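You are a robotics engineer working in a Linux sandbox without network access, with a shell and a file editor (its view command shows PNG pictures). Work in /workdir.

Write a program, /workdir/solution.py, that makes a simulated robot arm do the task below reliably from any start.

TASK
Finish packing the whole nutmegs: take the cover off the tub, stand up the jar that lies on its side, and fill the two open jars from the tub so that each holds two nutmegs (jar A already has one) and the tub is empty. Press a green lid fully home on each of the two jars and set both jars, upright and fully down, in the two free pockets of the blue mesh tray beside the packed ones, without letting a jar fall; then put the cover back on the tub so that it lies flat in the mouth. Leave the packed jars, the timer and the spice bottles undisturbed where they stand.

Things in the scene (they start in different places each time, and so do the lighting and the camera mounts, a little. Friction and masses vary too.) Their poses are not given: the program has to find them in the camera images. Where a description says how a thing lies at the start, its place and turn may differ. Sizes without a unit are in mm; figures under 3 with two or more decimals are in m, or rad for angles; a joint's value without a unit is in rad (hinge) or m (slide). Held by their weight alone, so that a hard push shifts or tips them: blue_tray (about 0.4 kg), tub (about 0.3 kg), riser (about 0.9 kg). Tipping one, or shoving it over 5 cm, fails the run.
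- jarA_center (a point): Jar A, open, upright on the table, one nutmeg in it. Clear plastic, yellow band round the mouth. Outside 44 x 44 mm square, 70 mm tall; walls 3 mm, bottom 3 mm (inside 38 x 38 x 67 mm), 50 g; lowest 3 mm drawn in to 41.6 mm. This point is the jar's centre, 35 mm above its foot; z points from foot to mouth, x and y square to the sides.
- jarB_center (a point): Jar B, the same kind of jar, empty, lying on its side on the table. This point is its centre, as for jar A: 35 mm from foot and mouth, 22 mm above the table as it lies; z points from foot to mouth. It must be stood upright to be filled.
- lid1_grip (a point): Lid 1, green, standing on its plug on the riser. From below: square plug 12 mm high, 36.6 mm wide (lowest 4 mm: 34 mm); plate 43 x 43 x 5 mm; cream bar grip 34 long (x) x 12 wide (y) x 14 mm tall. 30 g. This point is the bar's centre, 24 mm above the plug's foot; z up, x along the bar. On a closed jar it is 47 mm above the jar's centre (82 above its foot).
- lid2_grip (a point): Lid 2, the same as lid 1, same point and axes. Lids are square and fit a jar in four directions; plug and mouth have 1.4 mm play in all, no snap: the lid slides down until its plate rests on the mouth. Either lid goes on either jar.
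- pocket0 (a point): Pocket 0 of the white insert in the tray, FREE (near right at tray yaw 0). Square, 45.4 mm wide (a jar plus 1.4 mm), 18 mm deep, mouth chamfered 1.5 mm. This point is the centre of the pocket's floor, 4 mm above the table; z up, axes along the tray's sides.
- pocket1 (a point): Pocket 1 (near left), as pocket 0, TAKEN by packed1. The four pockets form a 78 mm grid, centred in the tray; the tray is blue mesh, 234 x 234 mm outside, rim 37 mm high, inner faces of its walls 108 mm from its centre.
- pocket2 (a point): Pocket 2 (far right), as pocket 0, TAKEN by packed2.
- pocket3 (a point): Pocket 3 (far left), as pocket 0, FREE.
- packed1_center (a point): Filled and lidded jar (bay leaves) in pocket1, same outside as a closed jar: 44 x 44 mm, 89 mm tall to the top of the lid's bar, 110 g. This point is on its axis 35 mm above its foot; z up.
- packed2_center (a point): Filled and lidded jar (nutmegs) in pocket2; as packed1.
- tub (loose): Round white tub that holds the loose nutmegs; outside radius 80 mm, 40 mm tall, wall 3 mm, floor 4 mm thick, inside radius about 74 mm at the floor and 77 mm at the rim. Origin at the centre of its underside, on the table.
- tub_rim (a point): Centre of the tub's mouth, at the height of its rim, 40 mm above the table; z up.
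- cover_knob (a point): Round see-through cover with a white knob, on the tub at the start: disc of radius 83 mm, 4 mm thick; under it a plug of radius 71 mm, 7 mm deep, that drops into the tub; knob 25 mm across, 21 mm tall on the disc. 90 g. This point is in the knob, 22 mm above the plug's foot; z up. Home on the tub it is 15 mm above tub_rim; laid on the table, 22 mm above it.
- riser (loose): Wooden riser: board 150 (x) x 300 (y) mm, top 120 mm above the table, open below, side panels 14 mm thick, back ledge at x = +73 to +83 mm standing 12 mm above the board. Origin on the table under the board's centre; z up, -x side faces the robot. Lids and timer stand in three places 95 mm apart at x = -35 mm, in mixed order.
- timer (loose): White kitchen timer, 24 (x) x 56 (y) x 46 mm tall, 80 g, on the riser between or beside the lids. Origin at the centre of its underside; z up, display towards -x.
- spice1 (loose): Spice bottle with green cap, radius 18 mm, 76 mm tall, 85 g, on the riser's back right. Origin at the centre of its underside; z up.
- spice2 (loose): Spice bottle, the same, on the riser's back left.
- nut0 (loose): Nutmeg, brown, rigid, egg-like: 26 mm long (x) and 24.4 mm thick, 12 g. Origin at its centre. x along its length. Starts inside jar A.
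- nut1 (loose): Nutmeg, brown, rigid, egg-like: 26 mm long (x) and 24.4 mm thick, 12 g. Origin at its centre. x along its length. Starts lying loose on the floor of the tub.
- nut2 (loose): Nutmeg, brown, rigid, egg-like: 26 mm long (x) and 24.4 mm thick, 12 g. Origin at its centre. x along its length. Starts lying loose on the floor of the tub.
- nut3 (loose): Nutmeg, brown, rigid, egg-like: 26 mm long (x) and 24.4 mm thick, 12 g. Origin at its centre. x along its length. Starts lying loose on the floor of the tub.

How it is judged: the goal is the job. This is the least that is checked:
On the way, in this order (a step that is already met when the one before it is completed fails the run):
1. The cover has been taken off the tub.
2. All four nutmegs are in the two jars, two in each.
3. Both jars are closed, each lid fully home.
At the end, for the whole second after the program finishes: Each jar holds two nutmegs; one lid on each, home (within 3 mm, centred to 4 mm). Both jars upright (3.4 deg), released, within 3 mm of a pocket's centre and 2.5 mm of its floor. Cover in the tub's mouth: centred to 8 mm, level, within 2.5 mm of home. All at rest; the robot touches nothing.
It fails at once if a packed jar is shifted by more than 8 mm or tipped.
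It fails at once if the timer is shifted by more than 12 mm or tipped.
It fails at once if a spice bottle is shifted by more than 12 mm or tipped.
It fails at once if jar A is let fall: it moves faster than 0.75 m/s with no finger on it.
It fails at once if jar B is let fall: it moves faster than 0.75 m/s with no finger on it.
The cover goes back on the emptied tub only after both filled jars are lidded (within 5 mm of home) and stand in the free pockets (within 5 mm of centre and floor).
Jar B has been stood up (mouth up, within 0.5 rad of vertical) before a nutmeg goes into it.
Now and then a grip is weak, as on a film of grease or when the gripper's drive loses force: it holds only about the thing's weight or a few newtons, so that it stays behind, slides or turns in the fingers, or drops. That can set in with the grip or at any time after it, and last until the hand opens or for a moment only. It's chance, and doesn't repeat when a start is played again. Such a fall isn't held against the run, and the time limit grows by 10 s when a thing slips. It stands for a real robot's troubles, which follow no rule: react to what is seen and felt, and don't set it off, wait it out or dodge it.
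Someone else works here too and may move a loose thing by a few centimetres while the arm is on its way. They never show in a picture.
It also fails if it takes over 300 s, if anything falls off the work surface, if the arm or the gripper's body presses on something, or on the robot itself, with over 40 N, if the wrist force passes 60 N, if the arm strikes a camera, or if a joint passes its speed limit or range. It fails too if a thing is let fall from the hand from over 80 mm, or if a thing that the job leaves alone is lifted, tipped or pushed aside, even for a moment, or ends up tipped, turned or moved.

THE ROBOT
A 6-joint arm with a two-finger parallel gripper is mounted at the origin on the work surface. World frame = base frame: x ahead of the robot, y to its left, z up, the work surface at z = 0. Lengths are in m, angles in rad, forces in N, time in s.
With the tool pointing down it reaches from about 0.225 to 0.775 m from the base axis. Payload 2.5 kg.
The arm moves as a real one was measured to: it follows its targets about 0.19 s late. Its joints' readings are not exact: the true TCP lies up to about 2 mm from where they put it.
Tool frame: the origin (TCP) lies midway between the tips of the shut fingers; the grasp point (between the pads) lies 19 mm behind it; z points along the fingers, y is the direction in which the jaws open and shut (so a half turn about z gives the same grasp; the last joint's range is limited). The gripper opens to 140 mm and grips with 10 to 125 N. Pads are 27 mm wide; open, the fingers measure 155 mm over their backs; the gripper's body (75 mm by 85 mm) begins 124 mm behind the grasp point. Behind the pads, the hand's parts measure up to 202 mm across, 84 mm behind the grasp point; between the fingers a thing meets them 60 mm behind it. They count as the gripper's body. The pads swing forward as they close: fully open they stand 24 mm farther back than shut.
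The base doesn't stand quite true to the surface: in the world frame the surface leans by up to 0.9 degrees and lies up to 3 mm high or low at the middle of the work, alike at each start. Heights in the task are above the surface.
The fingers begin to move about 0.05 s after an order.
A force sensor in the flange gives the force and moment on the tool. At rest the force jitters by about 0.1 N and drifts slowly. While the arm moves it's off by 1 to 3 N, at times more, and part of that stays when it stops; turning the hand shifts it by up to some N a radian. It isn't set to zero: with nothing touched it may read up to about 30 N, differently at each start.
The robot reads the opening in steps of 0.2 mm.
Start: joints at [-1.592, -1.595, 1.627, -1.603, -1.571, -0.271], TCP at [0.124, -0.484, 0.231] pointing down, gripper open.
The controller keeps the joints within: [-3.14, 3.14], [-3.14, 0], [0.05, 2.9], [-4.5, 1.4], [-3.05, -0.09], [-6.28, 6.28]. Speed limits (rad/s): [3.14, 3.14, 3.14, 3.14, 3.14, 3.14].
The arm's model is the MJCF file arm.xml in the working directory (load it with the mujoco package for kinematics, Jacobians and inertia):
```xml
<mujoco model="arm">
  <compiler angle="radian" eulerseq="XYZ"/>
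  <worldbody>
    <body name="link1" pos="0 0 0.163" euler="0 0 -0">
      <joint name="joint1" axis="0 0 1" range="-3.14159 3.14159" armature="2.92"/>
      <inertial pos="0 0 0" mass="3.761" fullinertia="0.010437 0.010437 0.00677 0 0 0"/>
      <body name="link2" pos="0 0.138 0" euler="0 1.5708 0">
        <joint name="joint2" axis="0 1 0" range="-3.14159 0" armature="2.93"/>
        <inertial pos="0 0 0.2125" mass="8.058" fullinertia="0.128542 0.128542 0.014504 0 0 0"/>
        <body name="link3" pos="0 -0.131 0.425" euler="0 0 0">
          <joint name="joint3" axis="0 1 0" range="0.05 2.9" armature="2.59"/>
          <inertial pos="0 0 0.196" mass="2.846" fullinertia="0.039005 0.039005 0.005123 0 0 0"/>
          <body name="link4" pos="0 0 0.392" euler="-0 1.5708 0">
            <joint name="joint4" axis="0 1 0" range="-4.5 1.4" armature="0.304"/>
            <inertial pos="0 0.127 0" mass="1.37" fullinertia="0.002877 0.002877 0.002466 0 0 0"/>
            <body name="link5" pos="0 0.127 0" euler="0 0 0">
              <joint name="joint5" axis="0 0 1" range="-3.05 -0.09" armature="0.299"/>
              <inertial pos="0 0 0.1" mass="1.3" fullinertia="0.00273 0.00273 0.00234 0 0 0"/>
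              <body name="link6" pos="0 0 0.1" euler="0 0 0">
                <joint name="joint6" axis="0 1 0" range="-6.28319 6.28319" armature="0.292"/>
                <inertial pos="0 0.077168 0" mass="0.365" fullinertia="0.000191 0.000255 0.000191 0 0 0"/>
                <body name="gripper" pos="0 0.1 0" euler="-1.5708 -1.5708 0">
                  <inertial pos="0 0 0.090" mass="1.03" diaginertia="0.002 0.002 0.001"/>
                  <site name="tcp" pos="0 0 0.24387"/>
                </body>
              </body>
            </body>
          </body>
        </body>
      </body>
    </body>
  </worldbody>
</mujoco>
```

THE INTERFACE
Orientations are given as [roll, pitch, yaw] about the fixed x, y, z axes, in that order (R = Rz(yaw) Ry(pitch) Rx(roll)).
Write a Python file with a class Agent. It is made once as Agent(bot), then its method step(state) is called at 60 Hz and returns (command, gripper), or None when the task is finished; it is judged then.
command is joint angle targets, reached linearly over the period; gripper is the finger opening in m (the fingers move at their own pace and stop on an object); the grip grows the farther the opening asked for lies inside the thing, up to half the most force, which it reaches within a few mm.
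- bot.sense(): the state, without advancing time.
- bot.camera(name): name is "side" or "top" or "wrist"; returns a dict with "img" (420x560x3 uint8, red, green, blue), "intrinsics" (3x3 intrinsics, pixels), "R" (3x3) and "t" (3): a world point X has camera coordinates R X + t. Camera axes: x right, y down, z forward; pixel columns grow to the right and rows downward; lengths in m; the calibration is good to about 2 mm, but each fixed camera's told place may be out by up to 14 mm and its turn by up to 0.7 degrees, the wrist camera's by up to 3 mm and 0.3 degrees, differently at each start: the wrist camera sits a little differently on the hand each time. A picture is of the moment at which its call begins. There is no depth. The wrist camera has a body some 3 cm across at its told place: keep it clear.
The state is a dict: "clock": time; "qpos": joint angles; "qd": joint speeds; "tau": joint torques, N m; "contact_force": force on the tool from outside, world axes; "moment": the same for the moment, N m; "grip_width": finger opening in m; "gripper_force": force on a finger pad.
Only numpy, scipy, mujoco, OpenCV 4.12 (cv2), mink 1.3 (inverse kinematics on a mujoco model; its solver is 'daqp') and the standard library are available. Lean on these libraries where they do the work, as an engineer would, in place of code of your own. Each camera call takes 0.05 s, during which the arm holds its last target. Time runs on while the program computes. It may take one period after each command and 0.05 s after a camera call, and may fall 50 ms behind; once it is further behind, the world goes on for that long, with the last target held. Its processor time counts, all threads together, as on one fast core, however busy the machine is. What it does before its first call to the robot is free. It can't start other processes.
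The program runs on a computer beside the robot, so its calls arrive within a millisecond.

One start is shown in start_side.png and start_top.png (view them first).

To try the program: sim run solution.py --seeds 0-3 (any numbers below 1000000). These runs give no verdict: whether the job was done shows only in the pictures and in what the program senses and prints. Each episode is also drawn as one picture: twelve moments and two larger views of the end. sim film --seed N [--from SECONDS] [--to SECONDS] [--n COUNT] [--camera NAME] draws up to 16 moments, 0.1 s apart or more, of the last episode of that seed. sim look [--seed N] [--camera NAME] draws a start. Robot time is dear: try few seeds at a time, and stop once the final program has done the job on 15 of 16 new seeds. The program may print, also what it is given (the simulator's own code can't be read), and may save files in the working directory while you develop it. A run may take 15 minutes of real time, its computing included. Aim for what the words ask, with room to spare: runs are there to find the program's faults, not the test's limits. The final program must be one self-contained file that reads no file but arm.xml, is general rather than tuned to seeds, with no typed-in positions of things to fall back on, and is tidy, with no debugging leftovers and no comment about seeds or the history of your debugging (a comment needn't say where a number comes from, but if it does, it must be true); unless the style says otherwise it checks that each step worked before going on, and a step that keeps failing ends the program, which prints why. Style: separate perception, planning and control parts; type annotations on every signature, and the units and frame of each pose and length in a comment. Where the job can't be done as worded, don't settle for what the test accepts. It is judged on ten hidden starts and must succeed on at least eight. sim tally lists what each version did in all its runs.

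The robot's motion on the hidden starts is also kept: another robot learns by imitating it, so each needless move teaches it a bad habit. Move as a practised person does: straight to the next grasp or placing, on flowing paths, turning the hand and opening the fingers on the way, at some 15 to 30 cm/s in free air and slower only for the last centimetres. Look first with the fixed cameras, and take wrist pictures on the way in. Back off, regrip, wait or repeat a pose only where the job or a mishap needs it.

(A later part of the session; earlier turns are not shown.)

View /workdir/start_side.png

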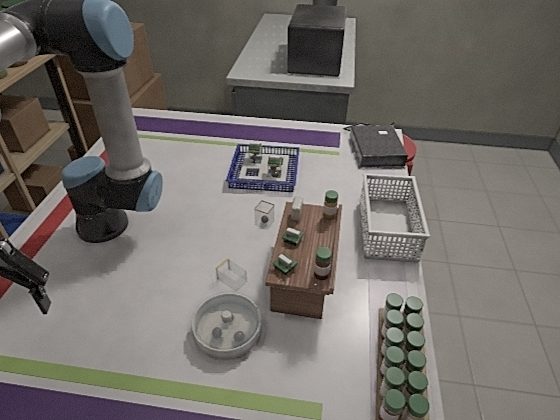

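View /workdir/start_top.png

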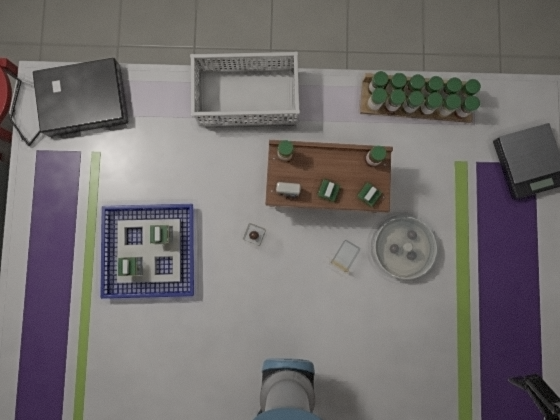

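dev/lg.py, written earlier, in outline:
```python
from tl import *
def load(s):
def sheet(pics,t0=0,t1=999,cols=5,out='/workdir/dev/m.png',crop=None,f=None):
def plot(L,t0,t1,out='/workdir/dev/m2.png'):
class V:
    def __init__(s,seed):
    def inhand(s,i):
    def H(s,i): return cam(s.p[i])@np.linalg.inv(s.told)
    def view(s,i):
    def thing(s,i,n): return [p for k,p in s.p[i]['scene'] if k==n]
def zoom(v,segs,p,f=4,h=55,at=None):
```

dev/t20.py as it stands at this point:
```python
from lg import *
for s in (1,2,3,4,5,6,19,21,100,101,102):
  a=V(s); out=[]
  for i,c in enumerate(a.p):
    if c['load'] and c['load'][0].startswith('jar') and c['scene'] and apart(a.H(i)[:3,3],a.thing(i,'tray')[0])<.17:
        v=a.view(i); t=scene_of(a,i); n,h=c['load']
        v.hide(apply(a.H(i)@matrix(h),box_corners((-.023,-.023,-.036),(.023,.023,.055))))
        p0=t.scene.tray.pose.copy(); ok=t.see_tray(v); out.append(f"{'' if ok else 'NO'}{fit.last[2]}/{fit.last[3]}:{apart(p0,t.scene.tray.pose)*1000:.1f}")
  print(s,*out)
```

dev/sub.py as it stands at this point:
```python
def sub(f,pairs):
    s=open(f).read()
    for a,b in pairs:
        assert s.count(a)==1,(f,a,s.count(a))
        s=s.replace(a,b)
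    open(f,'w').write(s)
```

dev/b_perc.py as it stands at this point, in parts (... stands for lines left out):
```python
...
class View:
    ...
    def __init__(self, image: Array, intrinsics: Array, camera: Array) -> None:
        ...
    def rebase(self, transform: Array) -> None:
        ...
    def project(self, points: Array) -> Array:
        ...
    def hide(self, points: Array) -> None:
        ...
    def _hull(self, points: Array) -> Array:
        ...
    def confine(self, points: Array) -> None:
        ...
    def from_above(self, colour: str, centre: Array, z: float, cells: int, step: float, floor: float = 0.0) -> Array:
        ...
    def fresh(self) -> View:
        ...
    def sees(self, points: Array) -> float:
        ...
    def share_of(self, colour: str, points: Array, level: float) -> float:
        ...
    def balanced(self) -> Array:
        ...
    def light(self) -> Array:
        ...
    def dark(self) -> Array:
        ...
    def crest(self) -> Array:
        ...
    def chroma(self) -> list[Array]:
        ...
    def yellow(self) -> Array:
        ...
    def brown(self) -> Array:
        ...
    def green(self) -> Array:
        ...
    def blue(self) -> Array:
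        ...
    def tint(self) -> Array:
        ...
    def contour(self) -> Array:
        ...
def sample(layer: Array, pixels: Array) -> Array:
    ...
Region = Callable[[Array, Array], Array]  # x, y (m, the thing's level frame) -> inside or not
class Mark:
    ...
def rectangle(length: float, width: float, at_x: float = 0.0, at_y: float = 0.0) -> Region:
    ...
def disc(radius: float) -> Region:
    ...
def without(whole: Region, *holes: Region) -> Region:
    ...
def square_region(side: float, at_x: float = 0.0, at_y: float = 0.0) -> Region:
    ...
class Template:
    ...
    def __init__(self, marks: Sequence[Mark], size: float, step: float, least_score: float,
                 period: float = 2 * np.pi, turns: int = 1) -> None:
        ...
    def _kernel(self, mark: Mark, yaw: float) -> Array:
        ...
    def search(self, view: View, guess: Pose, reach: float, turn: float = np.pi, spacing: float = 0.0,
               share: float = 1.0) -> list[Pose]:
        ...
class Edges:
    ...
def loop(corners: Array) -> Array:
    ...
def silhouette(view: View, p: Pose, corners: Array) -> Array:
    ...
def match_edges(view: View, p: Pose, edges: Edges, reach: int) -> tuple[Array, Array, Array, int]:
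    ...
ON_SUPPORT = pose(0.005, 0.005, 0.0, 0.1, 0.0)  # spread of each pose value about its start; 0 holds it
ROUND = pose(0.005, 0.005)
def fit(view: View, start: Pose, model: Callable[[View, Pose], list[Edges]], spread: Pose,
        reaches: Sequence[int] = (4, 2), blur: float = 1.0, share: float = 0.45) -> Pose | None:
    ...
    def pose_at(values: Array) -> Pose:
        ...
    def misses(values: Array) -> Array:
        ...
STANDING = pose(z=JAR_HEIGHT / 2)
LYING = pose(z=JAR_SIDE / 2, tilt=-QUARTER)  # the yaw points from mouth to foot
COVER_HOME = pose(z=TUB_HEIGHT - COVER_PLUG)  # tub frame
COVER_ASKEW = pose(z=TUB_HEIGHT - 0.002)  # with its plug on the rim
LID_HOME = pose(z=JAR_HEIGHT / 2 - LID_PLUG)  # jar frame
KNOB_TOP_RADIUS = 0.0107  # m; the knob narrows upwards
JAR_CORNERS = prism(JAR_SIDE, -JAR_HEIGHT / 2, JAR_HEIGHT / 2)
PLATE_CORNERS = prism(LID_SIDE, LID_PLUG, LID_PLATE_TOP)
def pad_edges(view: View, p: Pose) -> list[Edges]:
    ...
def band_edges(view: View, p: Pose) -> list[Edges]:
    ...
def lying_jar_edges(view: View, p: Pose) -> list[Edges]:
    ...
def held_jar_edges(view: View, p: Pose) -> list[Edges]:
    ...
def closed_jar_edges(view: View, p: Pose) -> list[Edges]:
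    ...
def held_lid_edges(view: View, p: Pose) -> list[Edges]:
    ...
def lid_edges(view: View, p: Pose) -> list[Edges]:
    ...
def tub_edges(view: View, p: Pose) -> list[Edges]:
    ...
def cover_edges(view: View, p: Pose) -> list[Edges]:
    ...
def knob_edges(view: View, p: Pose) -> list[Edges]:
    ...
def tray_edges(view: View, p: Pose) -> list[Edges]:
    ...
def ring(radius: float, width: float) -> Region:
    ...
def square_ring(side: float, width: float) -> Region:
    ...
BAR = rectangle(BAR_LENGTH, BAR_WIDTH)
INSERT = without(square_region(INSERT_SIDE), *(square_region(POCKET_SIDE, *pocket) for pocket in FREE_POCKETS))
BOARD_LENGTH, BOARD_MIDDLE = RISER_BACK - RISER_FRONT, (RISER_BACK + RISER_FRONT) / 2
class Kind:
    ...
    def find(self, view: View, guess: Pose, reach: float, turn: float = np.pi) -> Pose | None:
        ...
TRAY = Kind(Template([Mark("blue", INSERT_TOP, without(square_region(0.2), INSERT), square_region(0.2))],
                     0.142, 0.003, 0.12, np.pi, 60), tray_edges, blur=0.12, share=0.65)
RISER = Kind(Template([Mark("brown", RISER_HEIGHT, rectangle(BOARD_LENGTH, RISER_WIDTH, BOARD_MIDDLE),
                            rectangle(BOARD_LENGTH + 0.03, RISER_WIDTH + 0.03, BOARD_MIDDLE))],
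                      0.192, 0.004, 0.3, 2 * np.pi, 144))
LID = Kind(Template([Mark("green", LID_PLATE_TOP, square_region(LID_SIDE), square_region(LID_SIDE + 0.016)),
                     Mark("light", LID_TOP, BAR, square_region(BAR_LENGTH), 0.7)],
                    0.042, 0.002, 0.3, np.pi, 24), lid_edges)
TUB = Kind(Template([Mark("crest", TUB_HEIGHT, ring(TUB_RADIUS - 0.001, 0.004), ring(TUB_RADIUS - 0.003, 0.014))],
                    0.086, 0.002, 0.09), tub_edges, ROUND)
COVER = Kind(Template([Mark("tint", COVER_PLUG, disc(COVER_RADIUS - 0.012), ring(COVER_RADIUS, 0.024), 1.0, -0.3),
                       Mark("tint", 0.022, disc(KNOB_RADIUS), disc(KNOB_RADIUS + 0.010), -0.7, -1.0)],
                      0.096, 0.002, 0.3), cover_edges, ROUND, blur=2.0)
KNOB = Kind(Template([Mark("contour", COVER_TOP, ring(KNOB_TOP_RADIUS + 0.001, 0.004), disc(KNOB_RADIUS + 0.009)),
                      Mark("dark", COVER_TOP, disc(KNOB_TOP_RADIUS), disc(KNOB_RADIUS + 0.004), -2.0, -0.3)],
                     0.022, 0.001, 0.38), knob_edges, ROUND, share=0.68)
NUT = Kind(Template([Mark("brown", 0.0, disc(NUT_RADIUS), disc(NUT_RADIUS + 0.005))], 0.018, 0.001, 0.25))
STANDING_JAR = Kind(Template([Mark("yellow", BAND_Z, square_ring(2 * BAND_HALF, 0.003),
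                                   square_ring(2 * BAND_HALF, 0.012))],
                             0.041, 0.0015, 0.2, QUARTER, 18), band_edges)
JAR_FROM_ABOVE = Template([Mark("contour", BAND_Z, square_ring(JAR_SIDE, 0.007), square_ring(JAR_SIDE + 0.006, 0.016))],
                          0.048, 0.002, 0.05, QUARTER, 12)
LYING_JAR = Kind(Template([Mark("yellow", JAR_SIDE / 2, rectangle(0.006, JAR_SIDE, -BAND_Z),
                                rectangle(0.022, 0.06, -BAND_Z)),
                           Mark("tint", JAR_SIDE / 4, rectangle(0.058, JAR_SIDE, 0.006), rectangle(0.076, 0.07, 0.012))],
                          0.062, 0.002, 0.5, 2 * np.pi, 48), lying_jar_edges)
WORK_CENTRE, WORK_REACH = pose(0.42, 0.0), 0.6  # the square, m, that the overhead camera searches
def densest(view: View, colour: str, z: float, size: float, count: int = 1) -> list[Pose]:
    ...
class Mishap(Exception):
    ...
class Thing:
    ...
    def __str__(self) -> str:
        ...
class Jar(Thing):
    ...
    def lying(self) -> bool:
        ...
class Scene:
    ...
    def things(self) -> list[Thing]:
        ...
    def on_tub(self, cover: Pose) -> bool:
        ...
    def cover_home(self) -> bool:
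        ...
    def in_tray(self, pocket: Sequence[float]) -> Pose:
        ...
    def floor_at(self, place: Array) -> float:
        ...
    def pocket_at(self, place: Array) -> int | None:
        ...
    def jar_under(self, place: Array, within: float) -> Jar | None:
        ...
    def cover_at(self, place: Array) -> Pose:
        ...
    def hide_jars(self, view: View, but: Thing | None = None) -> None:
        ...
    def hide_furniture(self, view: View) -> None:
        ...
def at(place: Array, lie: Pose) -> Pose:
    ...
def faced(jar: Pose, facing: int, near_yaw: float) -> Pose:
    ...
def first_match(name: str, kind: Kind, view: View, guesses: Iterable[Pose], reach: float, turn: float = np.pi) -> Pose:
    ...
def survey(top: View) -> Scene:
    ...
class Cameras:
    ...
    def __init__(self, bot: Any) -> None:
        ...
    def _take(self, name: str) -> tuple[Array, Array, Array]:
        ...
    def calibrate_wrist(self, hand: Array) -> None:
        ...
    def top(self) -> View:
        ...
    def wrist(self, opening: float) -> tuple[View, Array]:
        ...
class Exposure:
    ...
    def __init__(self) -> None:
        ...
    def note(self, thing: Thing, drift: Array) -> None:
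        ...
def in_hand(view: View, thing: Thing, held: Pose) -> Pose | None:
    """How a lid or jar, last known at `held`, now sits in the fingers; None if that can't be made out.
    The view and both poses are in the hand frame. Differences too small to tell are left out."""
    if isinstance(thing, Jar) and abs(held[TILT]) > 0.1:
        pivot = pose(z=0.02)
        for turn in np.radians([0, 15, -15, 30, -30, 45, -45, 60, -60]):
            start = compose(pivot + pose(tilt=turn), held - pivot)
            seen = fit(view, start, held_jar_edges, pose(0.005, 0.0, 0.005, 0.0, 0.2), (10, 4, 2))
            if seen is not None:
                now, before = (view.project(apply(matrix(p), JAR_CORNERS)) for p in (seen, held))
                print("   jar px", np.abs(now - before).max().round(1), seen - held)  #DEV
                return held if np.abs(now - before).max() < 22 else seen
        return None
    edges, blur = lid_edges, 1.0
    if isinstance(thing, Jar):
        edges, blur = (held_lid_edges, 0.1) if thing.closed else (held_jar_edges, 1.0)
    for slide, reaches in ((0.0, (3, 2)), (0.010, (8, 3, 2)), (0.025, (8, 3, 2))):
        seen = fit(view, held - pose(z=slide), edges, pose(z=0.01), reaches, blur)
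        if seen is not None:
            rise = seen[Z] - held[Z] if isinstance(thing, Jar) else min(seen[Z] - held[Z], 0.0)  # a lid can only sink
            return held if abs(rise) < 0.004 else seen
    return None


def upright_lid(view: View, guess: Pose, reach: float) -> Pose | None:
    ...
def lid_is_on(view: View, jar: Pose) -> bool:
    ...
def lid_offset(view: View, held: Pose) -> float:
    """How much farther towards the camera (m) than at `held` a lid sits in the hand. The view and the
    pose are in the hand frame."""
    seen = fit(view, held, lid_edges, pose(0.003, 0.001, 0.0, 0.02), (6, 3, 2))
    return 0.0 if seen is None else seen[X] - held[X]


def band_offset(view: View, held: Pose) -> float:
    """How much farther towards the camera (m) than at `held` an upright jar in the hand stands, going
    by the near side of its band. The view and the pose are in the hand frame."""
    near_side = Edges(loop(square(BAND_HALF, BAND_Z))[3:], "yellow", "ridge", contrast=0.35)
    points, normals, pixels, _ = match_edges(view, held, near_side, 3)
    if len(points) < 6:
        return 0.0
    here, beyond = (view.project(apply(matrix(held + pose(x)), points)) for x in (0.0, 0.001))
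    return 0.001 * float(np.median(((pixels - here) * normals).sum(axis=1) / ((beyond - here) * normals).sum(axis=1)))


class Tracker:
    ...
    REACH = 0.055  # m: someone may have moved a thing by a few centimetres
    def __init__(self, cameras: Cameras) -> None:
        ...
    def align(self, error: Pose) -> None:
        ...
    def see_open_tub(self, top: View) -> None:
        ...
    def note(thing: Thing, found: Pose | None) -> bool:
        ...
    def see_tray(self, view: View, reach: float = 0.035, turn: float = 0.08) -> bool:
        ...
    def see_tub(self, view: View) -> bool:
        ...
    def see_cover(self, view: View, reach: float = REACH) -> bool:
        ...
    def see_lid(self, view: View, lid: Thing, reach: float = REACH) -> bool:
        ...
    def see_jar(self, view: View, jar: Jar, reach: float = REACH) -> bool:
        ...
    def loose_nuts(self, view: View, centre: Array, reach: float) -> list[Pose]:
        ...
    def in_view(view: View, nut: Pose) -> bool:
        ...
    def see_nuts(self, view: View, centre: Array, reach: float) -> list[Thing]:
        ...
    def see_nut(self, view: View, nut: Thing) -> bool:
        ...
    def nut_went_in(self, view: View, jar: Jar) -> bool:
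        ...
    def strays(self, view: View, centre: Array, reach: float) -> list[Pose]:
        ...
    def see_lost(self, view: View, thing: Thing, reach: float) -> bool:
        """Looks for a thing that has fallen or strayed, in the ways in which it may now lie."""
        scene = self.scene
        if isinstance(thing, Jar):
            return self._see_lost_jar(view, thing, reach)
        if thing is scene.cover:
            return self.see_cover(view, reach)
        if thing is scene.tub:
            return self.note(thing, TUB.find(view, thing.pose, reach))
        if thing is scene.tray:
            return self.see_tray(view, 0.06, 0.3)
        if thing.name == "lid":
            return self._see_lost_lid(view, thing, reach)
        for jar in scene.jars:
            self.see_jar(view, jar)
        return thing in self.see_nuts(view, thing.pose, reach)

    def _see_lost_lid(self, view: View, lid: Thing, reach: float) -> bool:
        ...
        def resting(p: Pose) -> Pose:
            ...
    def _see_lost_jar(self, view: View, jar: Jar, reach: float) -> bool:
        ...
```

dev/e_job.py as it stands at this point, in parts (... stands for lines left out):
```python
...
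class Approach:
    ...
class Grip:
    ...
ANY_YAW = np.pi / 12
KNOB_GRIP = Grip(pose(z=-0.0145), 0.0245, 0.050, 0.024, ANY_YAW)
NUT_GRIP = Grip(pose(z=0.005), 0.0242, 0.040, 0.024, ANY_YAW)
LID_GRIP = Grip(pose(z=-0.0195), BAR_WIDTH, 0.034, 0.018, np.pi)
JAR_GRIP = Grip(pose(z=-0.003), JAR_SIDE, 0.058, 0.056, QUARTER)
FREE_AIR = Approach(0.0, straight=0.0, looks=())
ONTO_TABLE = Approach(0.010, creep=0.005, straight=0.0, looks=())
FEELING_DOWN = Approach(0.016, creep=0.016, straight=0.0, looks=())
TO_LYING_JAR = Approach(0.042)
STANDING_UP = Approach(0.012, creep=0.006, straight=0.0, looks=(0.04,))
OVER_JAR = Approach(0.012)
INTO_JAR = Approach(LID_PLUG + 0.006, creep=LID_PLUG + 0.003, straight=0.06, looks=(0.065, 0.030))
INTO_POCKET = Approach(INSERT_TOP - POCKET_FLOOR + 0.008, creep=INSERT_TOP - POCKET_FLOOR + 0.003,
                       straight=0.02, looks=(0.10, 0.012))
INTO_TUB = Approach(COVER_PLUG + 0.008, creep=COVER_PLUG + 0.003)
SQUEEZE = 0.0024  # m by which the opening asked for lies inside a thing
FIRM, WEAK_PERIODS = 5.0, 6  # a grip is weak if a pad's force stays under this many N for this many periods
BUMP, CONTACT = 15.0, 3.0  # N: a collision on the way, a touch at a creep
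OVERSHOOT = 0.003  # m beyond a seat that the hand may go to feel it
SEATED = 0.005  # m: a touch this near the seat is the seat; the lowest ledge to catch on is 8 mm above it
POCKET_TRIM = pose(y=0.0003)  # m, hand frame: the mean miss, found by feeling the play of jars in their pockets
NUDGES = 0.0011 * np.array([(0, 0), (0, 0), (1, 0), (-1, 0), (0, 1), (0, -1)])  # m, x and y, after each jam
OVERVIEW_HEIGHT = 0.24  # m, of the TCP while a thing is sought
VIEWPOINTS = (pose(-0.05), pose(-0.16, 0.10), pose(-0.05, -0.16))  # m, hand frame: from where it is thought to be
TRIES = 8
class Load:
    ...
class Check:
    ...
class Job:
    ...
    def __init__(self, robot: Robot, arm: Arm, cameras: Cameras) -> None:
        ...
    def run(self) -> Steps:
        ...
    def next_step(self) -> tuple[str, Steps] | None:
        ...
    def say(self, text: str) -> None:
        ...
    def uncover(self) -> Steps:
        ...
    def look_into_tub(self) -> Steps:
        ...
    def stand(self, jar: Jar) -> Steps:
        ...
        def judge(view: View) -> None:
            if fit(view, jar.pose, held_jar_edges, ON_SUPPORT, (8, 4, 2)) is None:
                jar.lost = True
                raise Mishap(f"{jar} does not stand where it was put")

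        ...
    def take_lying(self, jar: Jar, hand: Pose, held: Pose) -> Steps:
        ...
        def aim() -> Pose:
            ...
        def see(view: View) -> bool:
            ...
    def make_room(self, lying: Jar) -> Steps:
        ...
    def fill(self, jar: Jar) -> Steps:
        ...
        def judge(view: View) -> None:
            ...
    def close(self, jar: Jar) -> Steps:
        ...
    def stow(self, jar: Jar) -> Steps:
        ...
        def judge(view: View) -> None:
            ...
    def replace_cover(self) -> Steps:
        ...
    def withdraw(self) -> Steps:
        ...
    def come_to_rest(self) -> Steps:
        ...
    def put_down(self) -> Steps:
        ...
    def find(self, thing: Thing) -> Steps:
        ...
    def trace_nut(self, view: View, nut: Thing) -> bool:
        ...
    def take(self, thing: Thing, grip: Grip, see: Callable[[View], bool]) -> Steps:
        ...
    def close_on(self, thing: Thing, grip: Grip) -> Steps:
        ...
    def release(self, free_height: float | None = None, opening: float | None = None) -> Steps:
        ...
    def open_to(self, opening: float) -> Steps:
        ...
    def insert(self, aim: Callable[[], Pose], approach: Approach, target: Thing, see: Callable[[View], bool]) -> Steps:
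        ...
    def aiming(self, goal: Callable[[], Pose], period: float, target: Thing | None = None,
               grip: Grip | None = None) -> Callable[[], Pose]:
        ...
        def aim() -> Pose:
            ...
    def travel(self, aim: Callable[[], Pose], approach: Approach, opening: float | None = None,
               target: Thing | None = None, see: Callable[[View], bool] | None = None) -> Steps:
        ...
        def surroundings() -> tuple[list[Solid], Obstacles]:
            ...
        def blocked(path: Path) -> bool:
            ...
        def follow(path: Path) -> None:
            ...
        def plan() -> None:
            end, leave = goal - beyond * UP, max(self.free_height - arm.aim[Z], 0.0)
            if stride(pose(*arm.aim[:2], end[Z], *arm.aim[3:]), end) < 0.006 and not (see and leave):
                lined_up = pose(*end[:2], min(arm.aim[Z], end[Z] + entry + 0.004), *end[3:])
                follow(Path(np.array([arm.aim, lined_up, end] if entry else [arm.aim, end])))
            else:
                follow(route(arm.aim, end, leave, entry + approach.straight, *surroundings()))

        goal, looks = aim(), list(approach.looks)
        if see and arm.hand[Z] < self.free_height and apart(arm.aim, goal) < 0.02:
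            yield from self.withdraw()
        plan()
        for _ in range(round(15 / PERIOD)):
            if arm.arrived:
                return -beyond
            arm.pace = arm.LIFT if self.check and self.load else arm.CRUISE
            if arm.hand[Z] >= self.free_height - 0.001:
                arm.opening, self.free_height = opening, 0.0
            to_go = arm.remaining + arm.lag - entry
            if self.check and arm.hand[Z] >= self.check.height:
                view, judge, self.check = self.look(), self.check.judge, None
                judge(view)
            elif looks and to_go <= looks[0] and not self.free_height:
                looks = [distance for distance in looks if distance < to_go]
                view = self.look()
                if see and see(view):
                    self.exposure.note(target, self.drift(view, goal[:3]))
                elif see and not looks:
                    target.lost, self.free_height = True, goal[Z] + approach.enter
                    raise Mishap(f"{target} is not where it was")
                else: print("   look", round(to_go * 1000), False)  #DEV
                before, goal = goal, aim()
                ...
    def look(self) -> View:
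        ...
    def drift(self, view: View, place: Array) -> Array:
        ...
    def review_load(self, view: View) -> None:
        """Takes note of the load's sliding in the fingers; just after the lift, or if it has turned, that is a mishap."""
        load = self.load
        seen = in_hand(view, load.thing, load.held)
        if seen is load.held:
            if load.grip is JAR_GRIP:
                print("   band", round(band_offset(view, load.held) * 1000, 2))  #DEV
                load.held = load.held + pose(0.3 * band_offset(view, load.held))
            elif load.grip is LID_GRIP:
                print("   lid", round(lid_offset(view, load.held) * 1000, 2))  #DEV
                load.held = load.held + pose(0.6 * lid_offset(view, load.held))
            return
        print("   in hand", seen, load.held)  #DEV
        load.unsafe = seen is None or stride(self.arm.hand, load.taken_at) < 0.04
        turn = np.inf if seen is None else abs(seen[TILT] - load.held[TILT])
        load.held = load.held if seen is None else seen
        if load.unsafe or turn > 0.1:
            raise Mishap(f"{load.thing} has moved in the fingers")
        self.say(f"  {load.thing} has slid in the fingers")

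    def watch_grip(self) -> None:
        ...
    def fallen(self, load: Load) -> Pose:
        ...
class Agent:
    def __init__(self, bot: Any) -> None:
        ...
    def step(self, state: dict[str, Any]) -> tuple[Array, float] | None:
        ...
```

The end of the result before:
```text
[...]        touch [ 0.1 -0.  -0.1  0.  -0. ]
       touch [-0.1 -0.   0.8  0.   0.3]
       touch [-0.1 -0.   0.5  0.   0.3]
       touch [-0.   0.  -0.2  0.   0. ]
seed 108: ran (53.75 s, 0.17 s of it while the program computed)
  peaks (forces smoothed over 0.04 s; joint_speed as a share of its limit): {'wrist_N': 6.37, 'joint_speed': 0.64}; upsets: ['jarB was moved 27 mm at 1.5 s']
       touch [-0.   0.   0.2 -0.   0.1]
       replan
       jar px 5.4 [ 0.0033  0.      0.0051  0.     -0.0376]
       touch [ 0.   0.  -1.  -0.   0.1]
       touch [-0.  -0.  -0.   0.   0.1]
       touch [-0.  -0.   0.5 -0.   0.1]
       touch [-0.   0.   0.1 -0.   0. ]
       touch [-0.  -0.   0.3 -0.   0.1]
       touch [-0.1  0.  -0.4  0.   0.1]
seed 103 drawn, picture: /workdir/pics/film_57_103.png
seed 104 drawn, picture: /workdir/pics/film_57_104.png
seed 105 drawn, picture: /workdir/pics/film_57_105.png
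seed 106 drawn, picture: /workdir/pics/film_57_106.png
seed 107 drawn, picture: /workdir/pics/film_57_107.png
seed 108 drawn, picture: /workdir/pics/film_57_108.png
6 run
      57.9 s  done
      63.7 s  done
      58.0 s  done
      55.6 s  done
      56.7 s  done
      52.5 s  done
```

```bash
cd /workdir/dev; cat > t20.py <<'E'
from lg import *
ims=[]
for s,t0,t1 in ((103,34,38),(104,35,38.5),(104,49.5,52.5)):
    a=V(s)
    for i,c in enumerate(a.p):
        if t0<c['st']['clock']<t1 and c['load'] and c['load'][0]!='lid':
            v=a.inhand(i); h=pose(-.0001,0,-.003); v.visible[:]=1
            segs=np.concatenate([held_lid_edges(v,h)[0].segments,loop(square(BAND_HALF,BAND_Z))[3:]])
            im=np.clip(zoom(v,segs,h,5,65,at=np.array([.005,0,.03]))*1.5,0,255).astype(np.uint8); cv2.putText(im,f"{s} {i} {c['st']['clock']:.1f}",(4,28),0,1,(255,255,0),2); ims.append(im)
            f=fit(a.inhand(i),h,held_lid_edges,pose(z=.01),(8,3,2),.1); print(s,i,c['st']['clock'],None if f is None else f[Z],band_offset(a.inhand(i),h),a.H(i)[2,3],c['st']['gripper_force'])
mont(ims,'m.png',4,.73)
a=V(103); L=a.L; print(L[(L[:,0]>36.6)&(L[:,0]<39.5)][::5][:,[0,3,13,18,-1]])
i=[k for k,c in enumerate(a.p) if 10.8<c['st']['clock']<11.05][0]; v=a.view(i); p=a.thing(i,'jar B')[0]; fit(v,p,held_jar_edges,ON_SUPPORT,(8,4,2)); print(fit.last[1:])
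cv2.imwrite('m2.png',cv2.cvtColor(draw(v,np.concatenate([e.segments for e in held_jar_edges(v,p)]),p,2),cv2.COLOR_RGB2BGR))
E
python t20.py
```

View /workdir/dev/m.png

View /workdir/dev/m2.png

```text
103 33 34.2417 -0.0036041150394383534 0.00011432615635648923 0.048111009914079295 34.52888488769531
103 34 36.5917 -0.00812585328419674 0.0015426123255273707 0.15224854417183123 32.53694951534271
103 35 37.0583 -0.008404540576467704 0.0015030433948793314 0.08414533599877241 32.53975868225098
104 33 35.7417 -0.007361289413154997 -0.00013512323075341503 0.04803896946283462 34.53640401363373
104 34 35.925 -0.00751847247423141 -0.00014682021504524347 0.05810726802222879 34.53427076339722
104 35 35.925 -0.0075070443311933835 -0.0001572869694358871 0.05878991008810344 34.53427076339722
104 38 38.4583 -0.002584606850799647 -0.0012994434646568893 0.04804601159338198 34.47089827124728
104 47 49.7917 -0.008306722297968708 0.00023995781913727272 0.048032355412116506 34.54178273677826
104 48 49.975 -0.008331041231697929 0.0002499243828878488 0.05811382243586177 34.54001605510712
104 49 49.975 -0.008481179270909165 0.00026513432932574944 0.058797496174339325 34.54001605510712
104 52 52.4583 0.0008888025762316429 -0.0011139913050669105 0.04803896154129031 34.97994954872411
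[[36.6583  0.1432  4.0127 32.5375 -1.1835]
 [36.7417  0.1313  4.4151 32.5313 -1.1874]
 [36.825   0.1185  5.3227 32.5342 -0.6281]
 [36.9083  0.1054  4.2986 32.5344 -0.213 ]
 [36.9917  0.0927  5.053  32.5361 -0.2995]
 [37.125   0.0772  4.9924 32.5416  0.0652]
 [37.2083  0.0716  5.6006 32.5411  1.2326]
 [37.2917  0.0683  4.8499 32.5411 -0.1587]
 [37.375   0.0665  4.984  32.5404 -0.3223]
 [37.4583  0.0654  5.213  32.5398 -0.0094]
 [37.5417  0.0641  5.0247 32.5399  0.0156]
 [37.625   0.0627  5.4056 32.5403  0.4213]
 [37.7083  0.0613  5.3732 32.5395  0.1287]
 [37.7917  0.0598  5.0732 32.5396 -0.3287]
 [37.875   0.0583  5.57   32.5405  0.1972]
 [37.9583  0.0568  5.1307 32.54   -0.2364]
 [38.0417  0.0554  5.3677 32.5399 -0.091 ]
 [38.125   0.0538  5.3595 32.5399 -0.1183]
 [38.2083  0.0523  5.3983 32.54    0.0079]
 [38.2917  0.0508  4.8845 32.5398 -0.4792]
 [38.375   0.0495  5.1439 32.5404 -0.235 ]
 [38.4583  0.0486  5.1963 32.5402 -0.2212]
 [38.5417  0.048   4.8928 32.54   -0.3349]
 [38.625   0.0474  5.0842 32.5406  0.0253]
 [38.7083  0.0469  9.077  32.8478  3.877 ]
 [38.7917  0.0467  6.33    0.      1.2575]
 [38.875   0.0467  6.4103  0.      1.1163]
 [38.9583  0.0473  5.5151  0.     -2.5171]
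 [39.0417  0.0509  3.849   0.     -2.4806]
 [39.125   0.0604  4.7284  0.     -1.469 ]
 [39.2083  0.0761  4.6499  0.     -0.4025]
 [39.2917  0.0968  5.9529  0.      1.4164]
 [39.425   0.1272  7.8177  0.      3.0653]]
(np.float64(-0.17), np.int64(34), 80, np.float64(0.39360836155556367))
```

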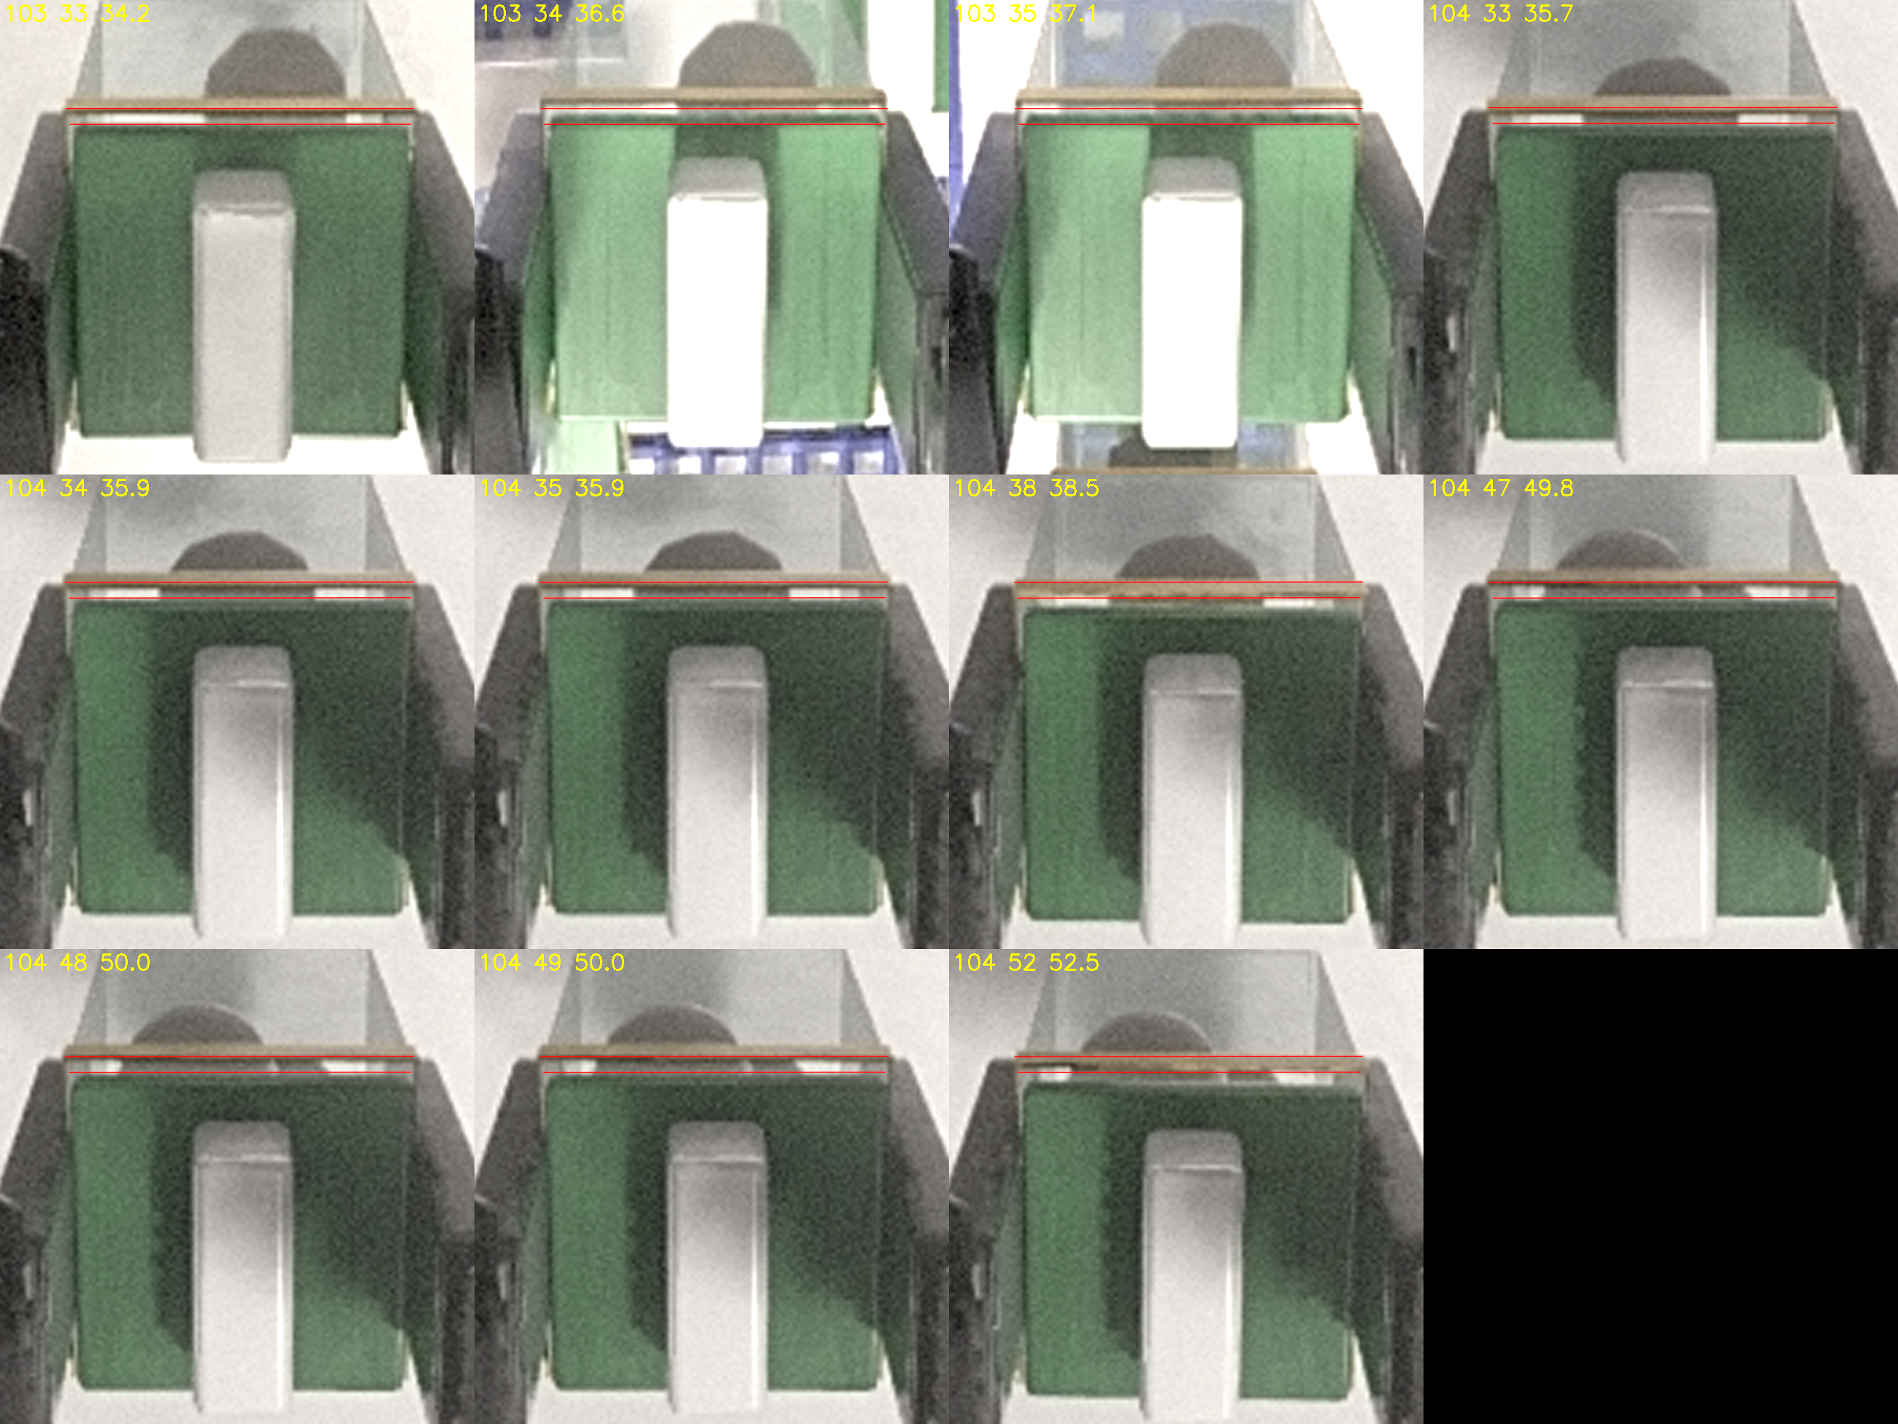

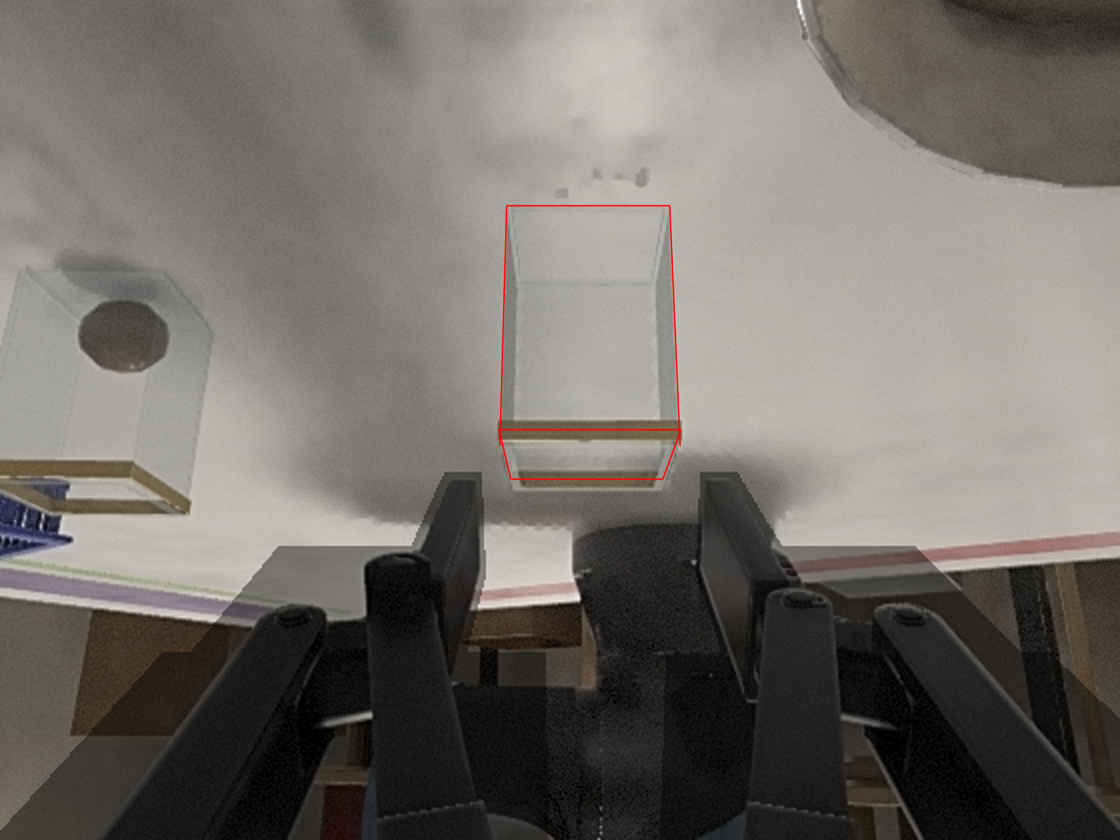

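```bash
cd /workdir/dev; python - <<'E'
from sub import sub
sub('b_perc.py',[
('''    if isinstance(thing, Jar):
        edges, blur =''','''    if isinstance(thing, Jar):
        offset = band_offset(view, held)
        if offset is not None and abs(offset) < 0.001:
            return held
        edges, blur ='''),
("def band_offset(view: View, held: Pose) -> float:","def band_offset(view: View, held: Pose) -> float | None:"),
("    if len(points) < 6:\n        return 0.0\n","    if len(points) < 6:\n        return None\n"),
('''    by the near side of its band. The view''','''    by the near side of its band, if that shows. The view'''),
])
sub('e_job.py',[
("ON_SUPPORT, (8, 4, 2)) is None","ON_SUPPORT, (8, 4, 2), share=0.25) is None"),
("round(band_offset(view, load.held) * 1000, 2)","round((band_offset(view, load.held) or 9) * 1000, 2)"),
("pose(0.3 * band_offset(view, load.held))","pose(0.3 * (band_offset(view, load.held) or 0.0))"),
('''                else: print("   look", round(to_go * 1000), False)  #DEV
''','''                elif see and to_go > looks[0] + 0.06:
                    print("   look", round(to_go * 1000), False)  #DEV
                    looks.insert(0, to_go - 0.04)
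'''),
])
E
cat > t20.py <<'E'
from lg import *
for s in (2,3,4,5,6,19,21,100,101,102,103,104,105,106,107,108):
  a=V(s); out=[]
  for i,c in enumerate(a.p):
    if c['load'] and c['load'][0].startswith('jar') and abs(c['load'][1][TILT])<.1:
        h=c['load'][1]; v=a.inhand(i); b=band_offset(v,h); r=in_hand(v,Jar('j',pose(),closed=c['st']['clock']>25),h)
        out.append(('--' if b is None else f'{b*1000:.1f}')+('' if r is h else '!'))
        h2=h+pose(z=.009); r=in_hand(v,Jar('j',pose(),closed=c['st']['clock']>25),h2)
        if r is h2: out[-1]+='MISSED'
  print(s,*out)
E
python t20.py; grep -n -B12 "replan" run.out | grep -e look -e replan | head -30; sed -n '/seed 105/,/a nutmeg/p' run.out;  sed -n '/seed 103/,/done/p' run.out | grep " s  " | head -20; sed -n '/seed 104/,/done/p' run.out | grep " s  " | sed -n 5,14p
```

```text
2 -0.3 -0.3 -0.2 -0.8 -0.7 -0.6
3 0.3 0.3 0.1 -0.3 -0.1 -0.0
4 0.6 0.5 0.3 2.0! 0.0 0.1 0.1
5 0.0 0.4 0.3 -0.1 0.2 0.1
6 -0.1 --! -0.2 -1.1 -0.8 -0.4 0.0 0.1 0.1
19 -0.7 -0.4 -0.3 -0.5 -0.2 -0.2
21 -0.1 0.0 0.0 -0.3 -0.7 -0.2 -0.1
100 -0.3 0.2 0.0 -0.3 -0.1 -0.1
101 0.0 0.1 -0.1 0.2 0.3 0.2
102 -0.0 -0.0 -0.0 -0.0 0.0 -0.0 -0.0 -0.0 -0.0 -0.3 --! -0.4 -0.2 0.0 0.0 0.1 -0.0 -0.0 0.0 0.1 -0.0
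103 0.2 1.6! -0.1 0.3 0.0 0.0
104 -0.1 -1.4 -1.4 -1.3 -1.0 -0.6 0.2 -1.4 -1.4 -1.1 -0.7 -0.5
105 -0.5 0.1 0.0 -0.2 -0.1 0.2
106 -0.4 -0.4 -0.3 0.1 0.1 0.0
107 0.0 0.0 0.0 -0.7 -0.5 -0.4
108 0.0 0.1 0.2 -0.1 0.1 0.3
110-       look 113 [ 9.6 -8.7  0.   0.   0. ]
112-       look 28 [0.7 0.6 0.  0.  0. ]
115-       4.9 s  look into the tub
117-       look 112 False
118-       look 112 [0. 0. 0. 0. 0.]
119-       look 26 [ 2.8  4.5  0.  21.1  0. ]
120:       replan
325-       look 114 [-0.7  2.   0.   0.   0. ]
327-       look 28 [0.5 0.2 0.  0.  0. ]
330-       5.0 s  look into the tub
332-       look 114 False
333-       look 114 [0. 0. 0. 0. 0.]
334-       look 27 [-4.5  4.3  0.   4.2  0. ]
335:       replan
421-       look 113 [2.  7.9 0.  0.  0. ]
423-       look 26 [0.4 0.4 0.  0.  0. ]
426-       4.6 s  look into the tub
428-       look 113 False
429-       look 113 [0. 0. 0. 0. 0.]
430-       look 26 [ 2.5  1.8  0.  37.5  0. ]
431:       replan
518-       look 111 [-3.7  6.2  0.   0.   0. ]
520-       look 26 [0.6 0.9 0.  0.  0. ]
523-       5.0 s  look into the tub
525-       look 112 False
526-       look 112 [0. 0. 0. 0. 0.]
527-       look 26 [-16.  -19.6   0.   50.3   0. ]
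528:       replan
seed 105: ran (59.27 s, 0.27 s of it while the program computed)
  peaks (forces smoothed over 0.04 s; joint_speed as a share of its limit): {'wrist_N': 7.81, 'joint_speed': 0.48}; upsets: ['jarB was moved 29 mm at 6.6 s']
  printed:
    LOG dev/logs/78873645.pkl
       0.0 s  take the cover off
       look 114 [-14.9 -22.5   0.    0.    0. ]
       delay 0.9 0.4
       look 26 [-0.2 -0.1  0.   0.   0. ]
       grip 23.1 25.8
       touch [-0.   0.   0.2  0.   0.1]
       5.0 s  look into the tub
       5.1 s  stand jar B up
       look 113 False
       look 113 [0. 0. 0. 0. 0.]
       7.6 s    jar B is not where it was
       8.0 s  find jar B
       9.5 s  stand jar B up
       look 112 [-1.2  0.7  0.  12.6  0. ]
       delay 0.8 0.8
       look 26 [ 0.1  0.2  0.  -2.9  0. ]
       grip 43.0 38.7
       jar px 5.0 [ 0.0035  0.      0.0061  0.     -0.0268]
       look 40 False
       look 40 [0. 0. 0. 0. 0.]
       touch [-0.  -0.  -1.5 -0.   0. ]
      14.4 s  put a nutmeg into jar B
seed 105 drawn, picture: /workdir/pics/film_57_105.png
seed 106 drawn, picture: /workdir/pics/film_57_106.png
seed 107 drawn, picture: /workdir/pics/film_57_107.png
seed 108 drawn, picture: /workdir/pics/film_57_108.png
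6 run
       0.0 s  take the cover off
       5.0 s  look into the tub
       5.1 s  stand jar B up
      10.5 s  put a nutmeg into jar B
      11.0 s    jar B does not stand where it was put
      11.4 s  find jar B
      11.4 s  put a nutmeg into jar B
      15.0 s  put a nutmeg into jar A
      19.2 s  put a nutmeg into jar B
      23.4 s  close jar B
      26.0 s    the grip on the lid has gone weak
      26.2 s  put the lid down
      28.4 s  find the lid
      28.4 s  close jar B
      33.1 s  set jar B in the tray
      36.6 s    jar B has slid in the fingers
      38.8 s  close jar A
      45.8 s  set jar A in the tray
      50.4 s  put the cover back
      57.3 s  withdraw
      16.2 s  put a nutmeg into jar A
      20.8 s  put a nutmeg into jar B
      23.2 s    the grip on the nutmeg has gone weak
      23.5 s  put the nutmeg down
      25.6 s  find the nutmeg
      25.6 s  put a nutmeg into jar B
      29.4 s  close jar B
      34.6 s  set jar B in the tray
      35.7 s    jar B has moved in the fingers
      35.9 s  put jar B down
```

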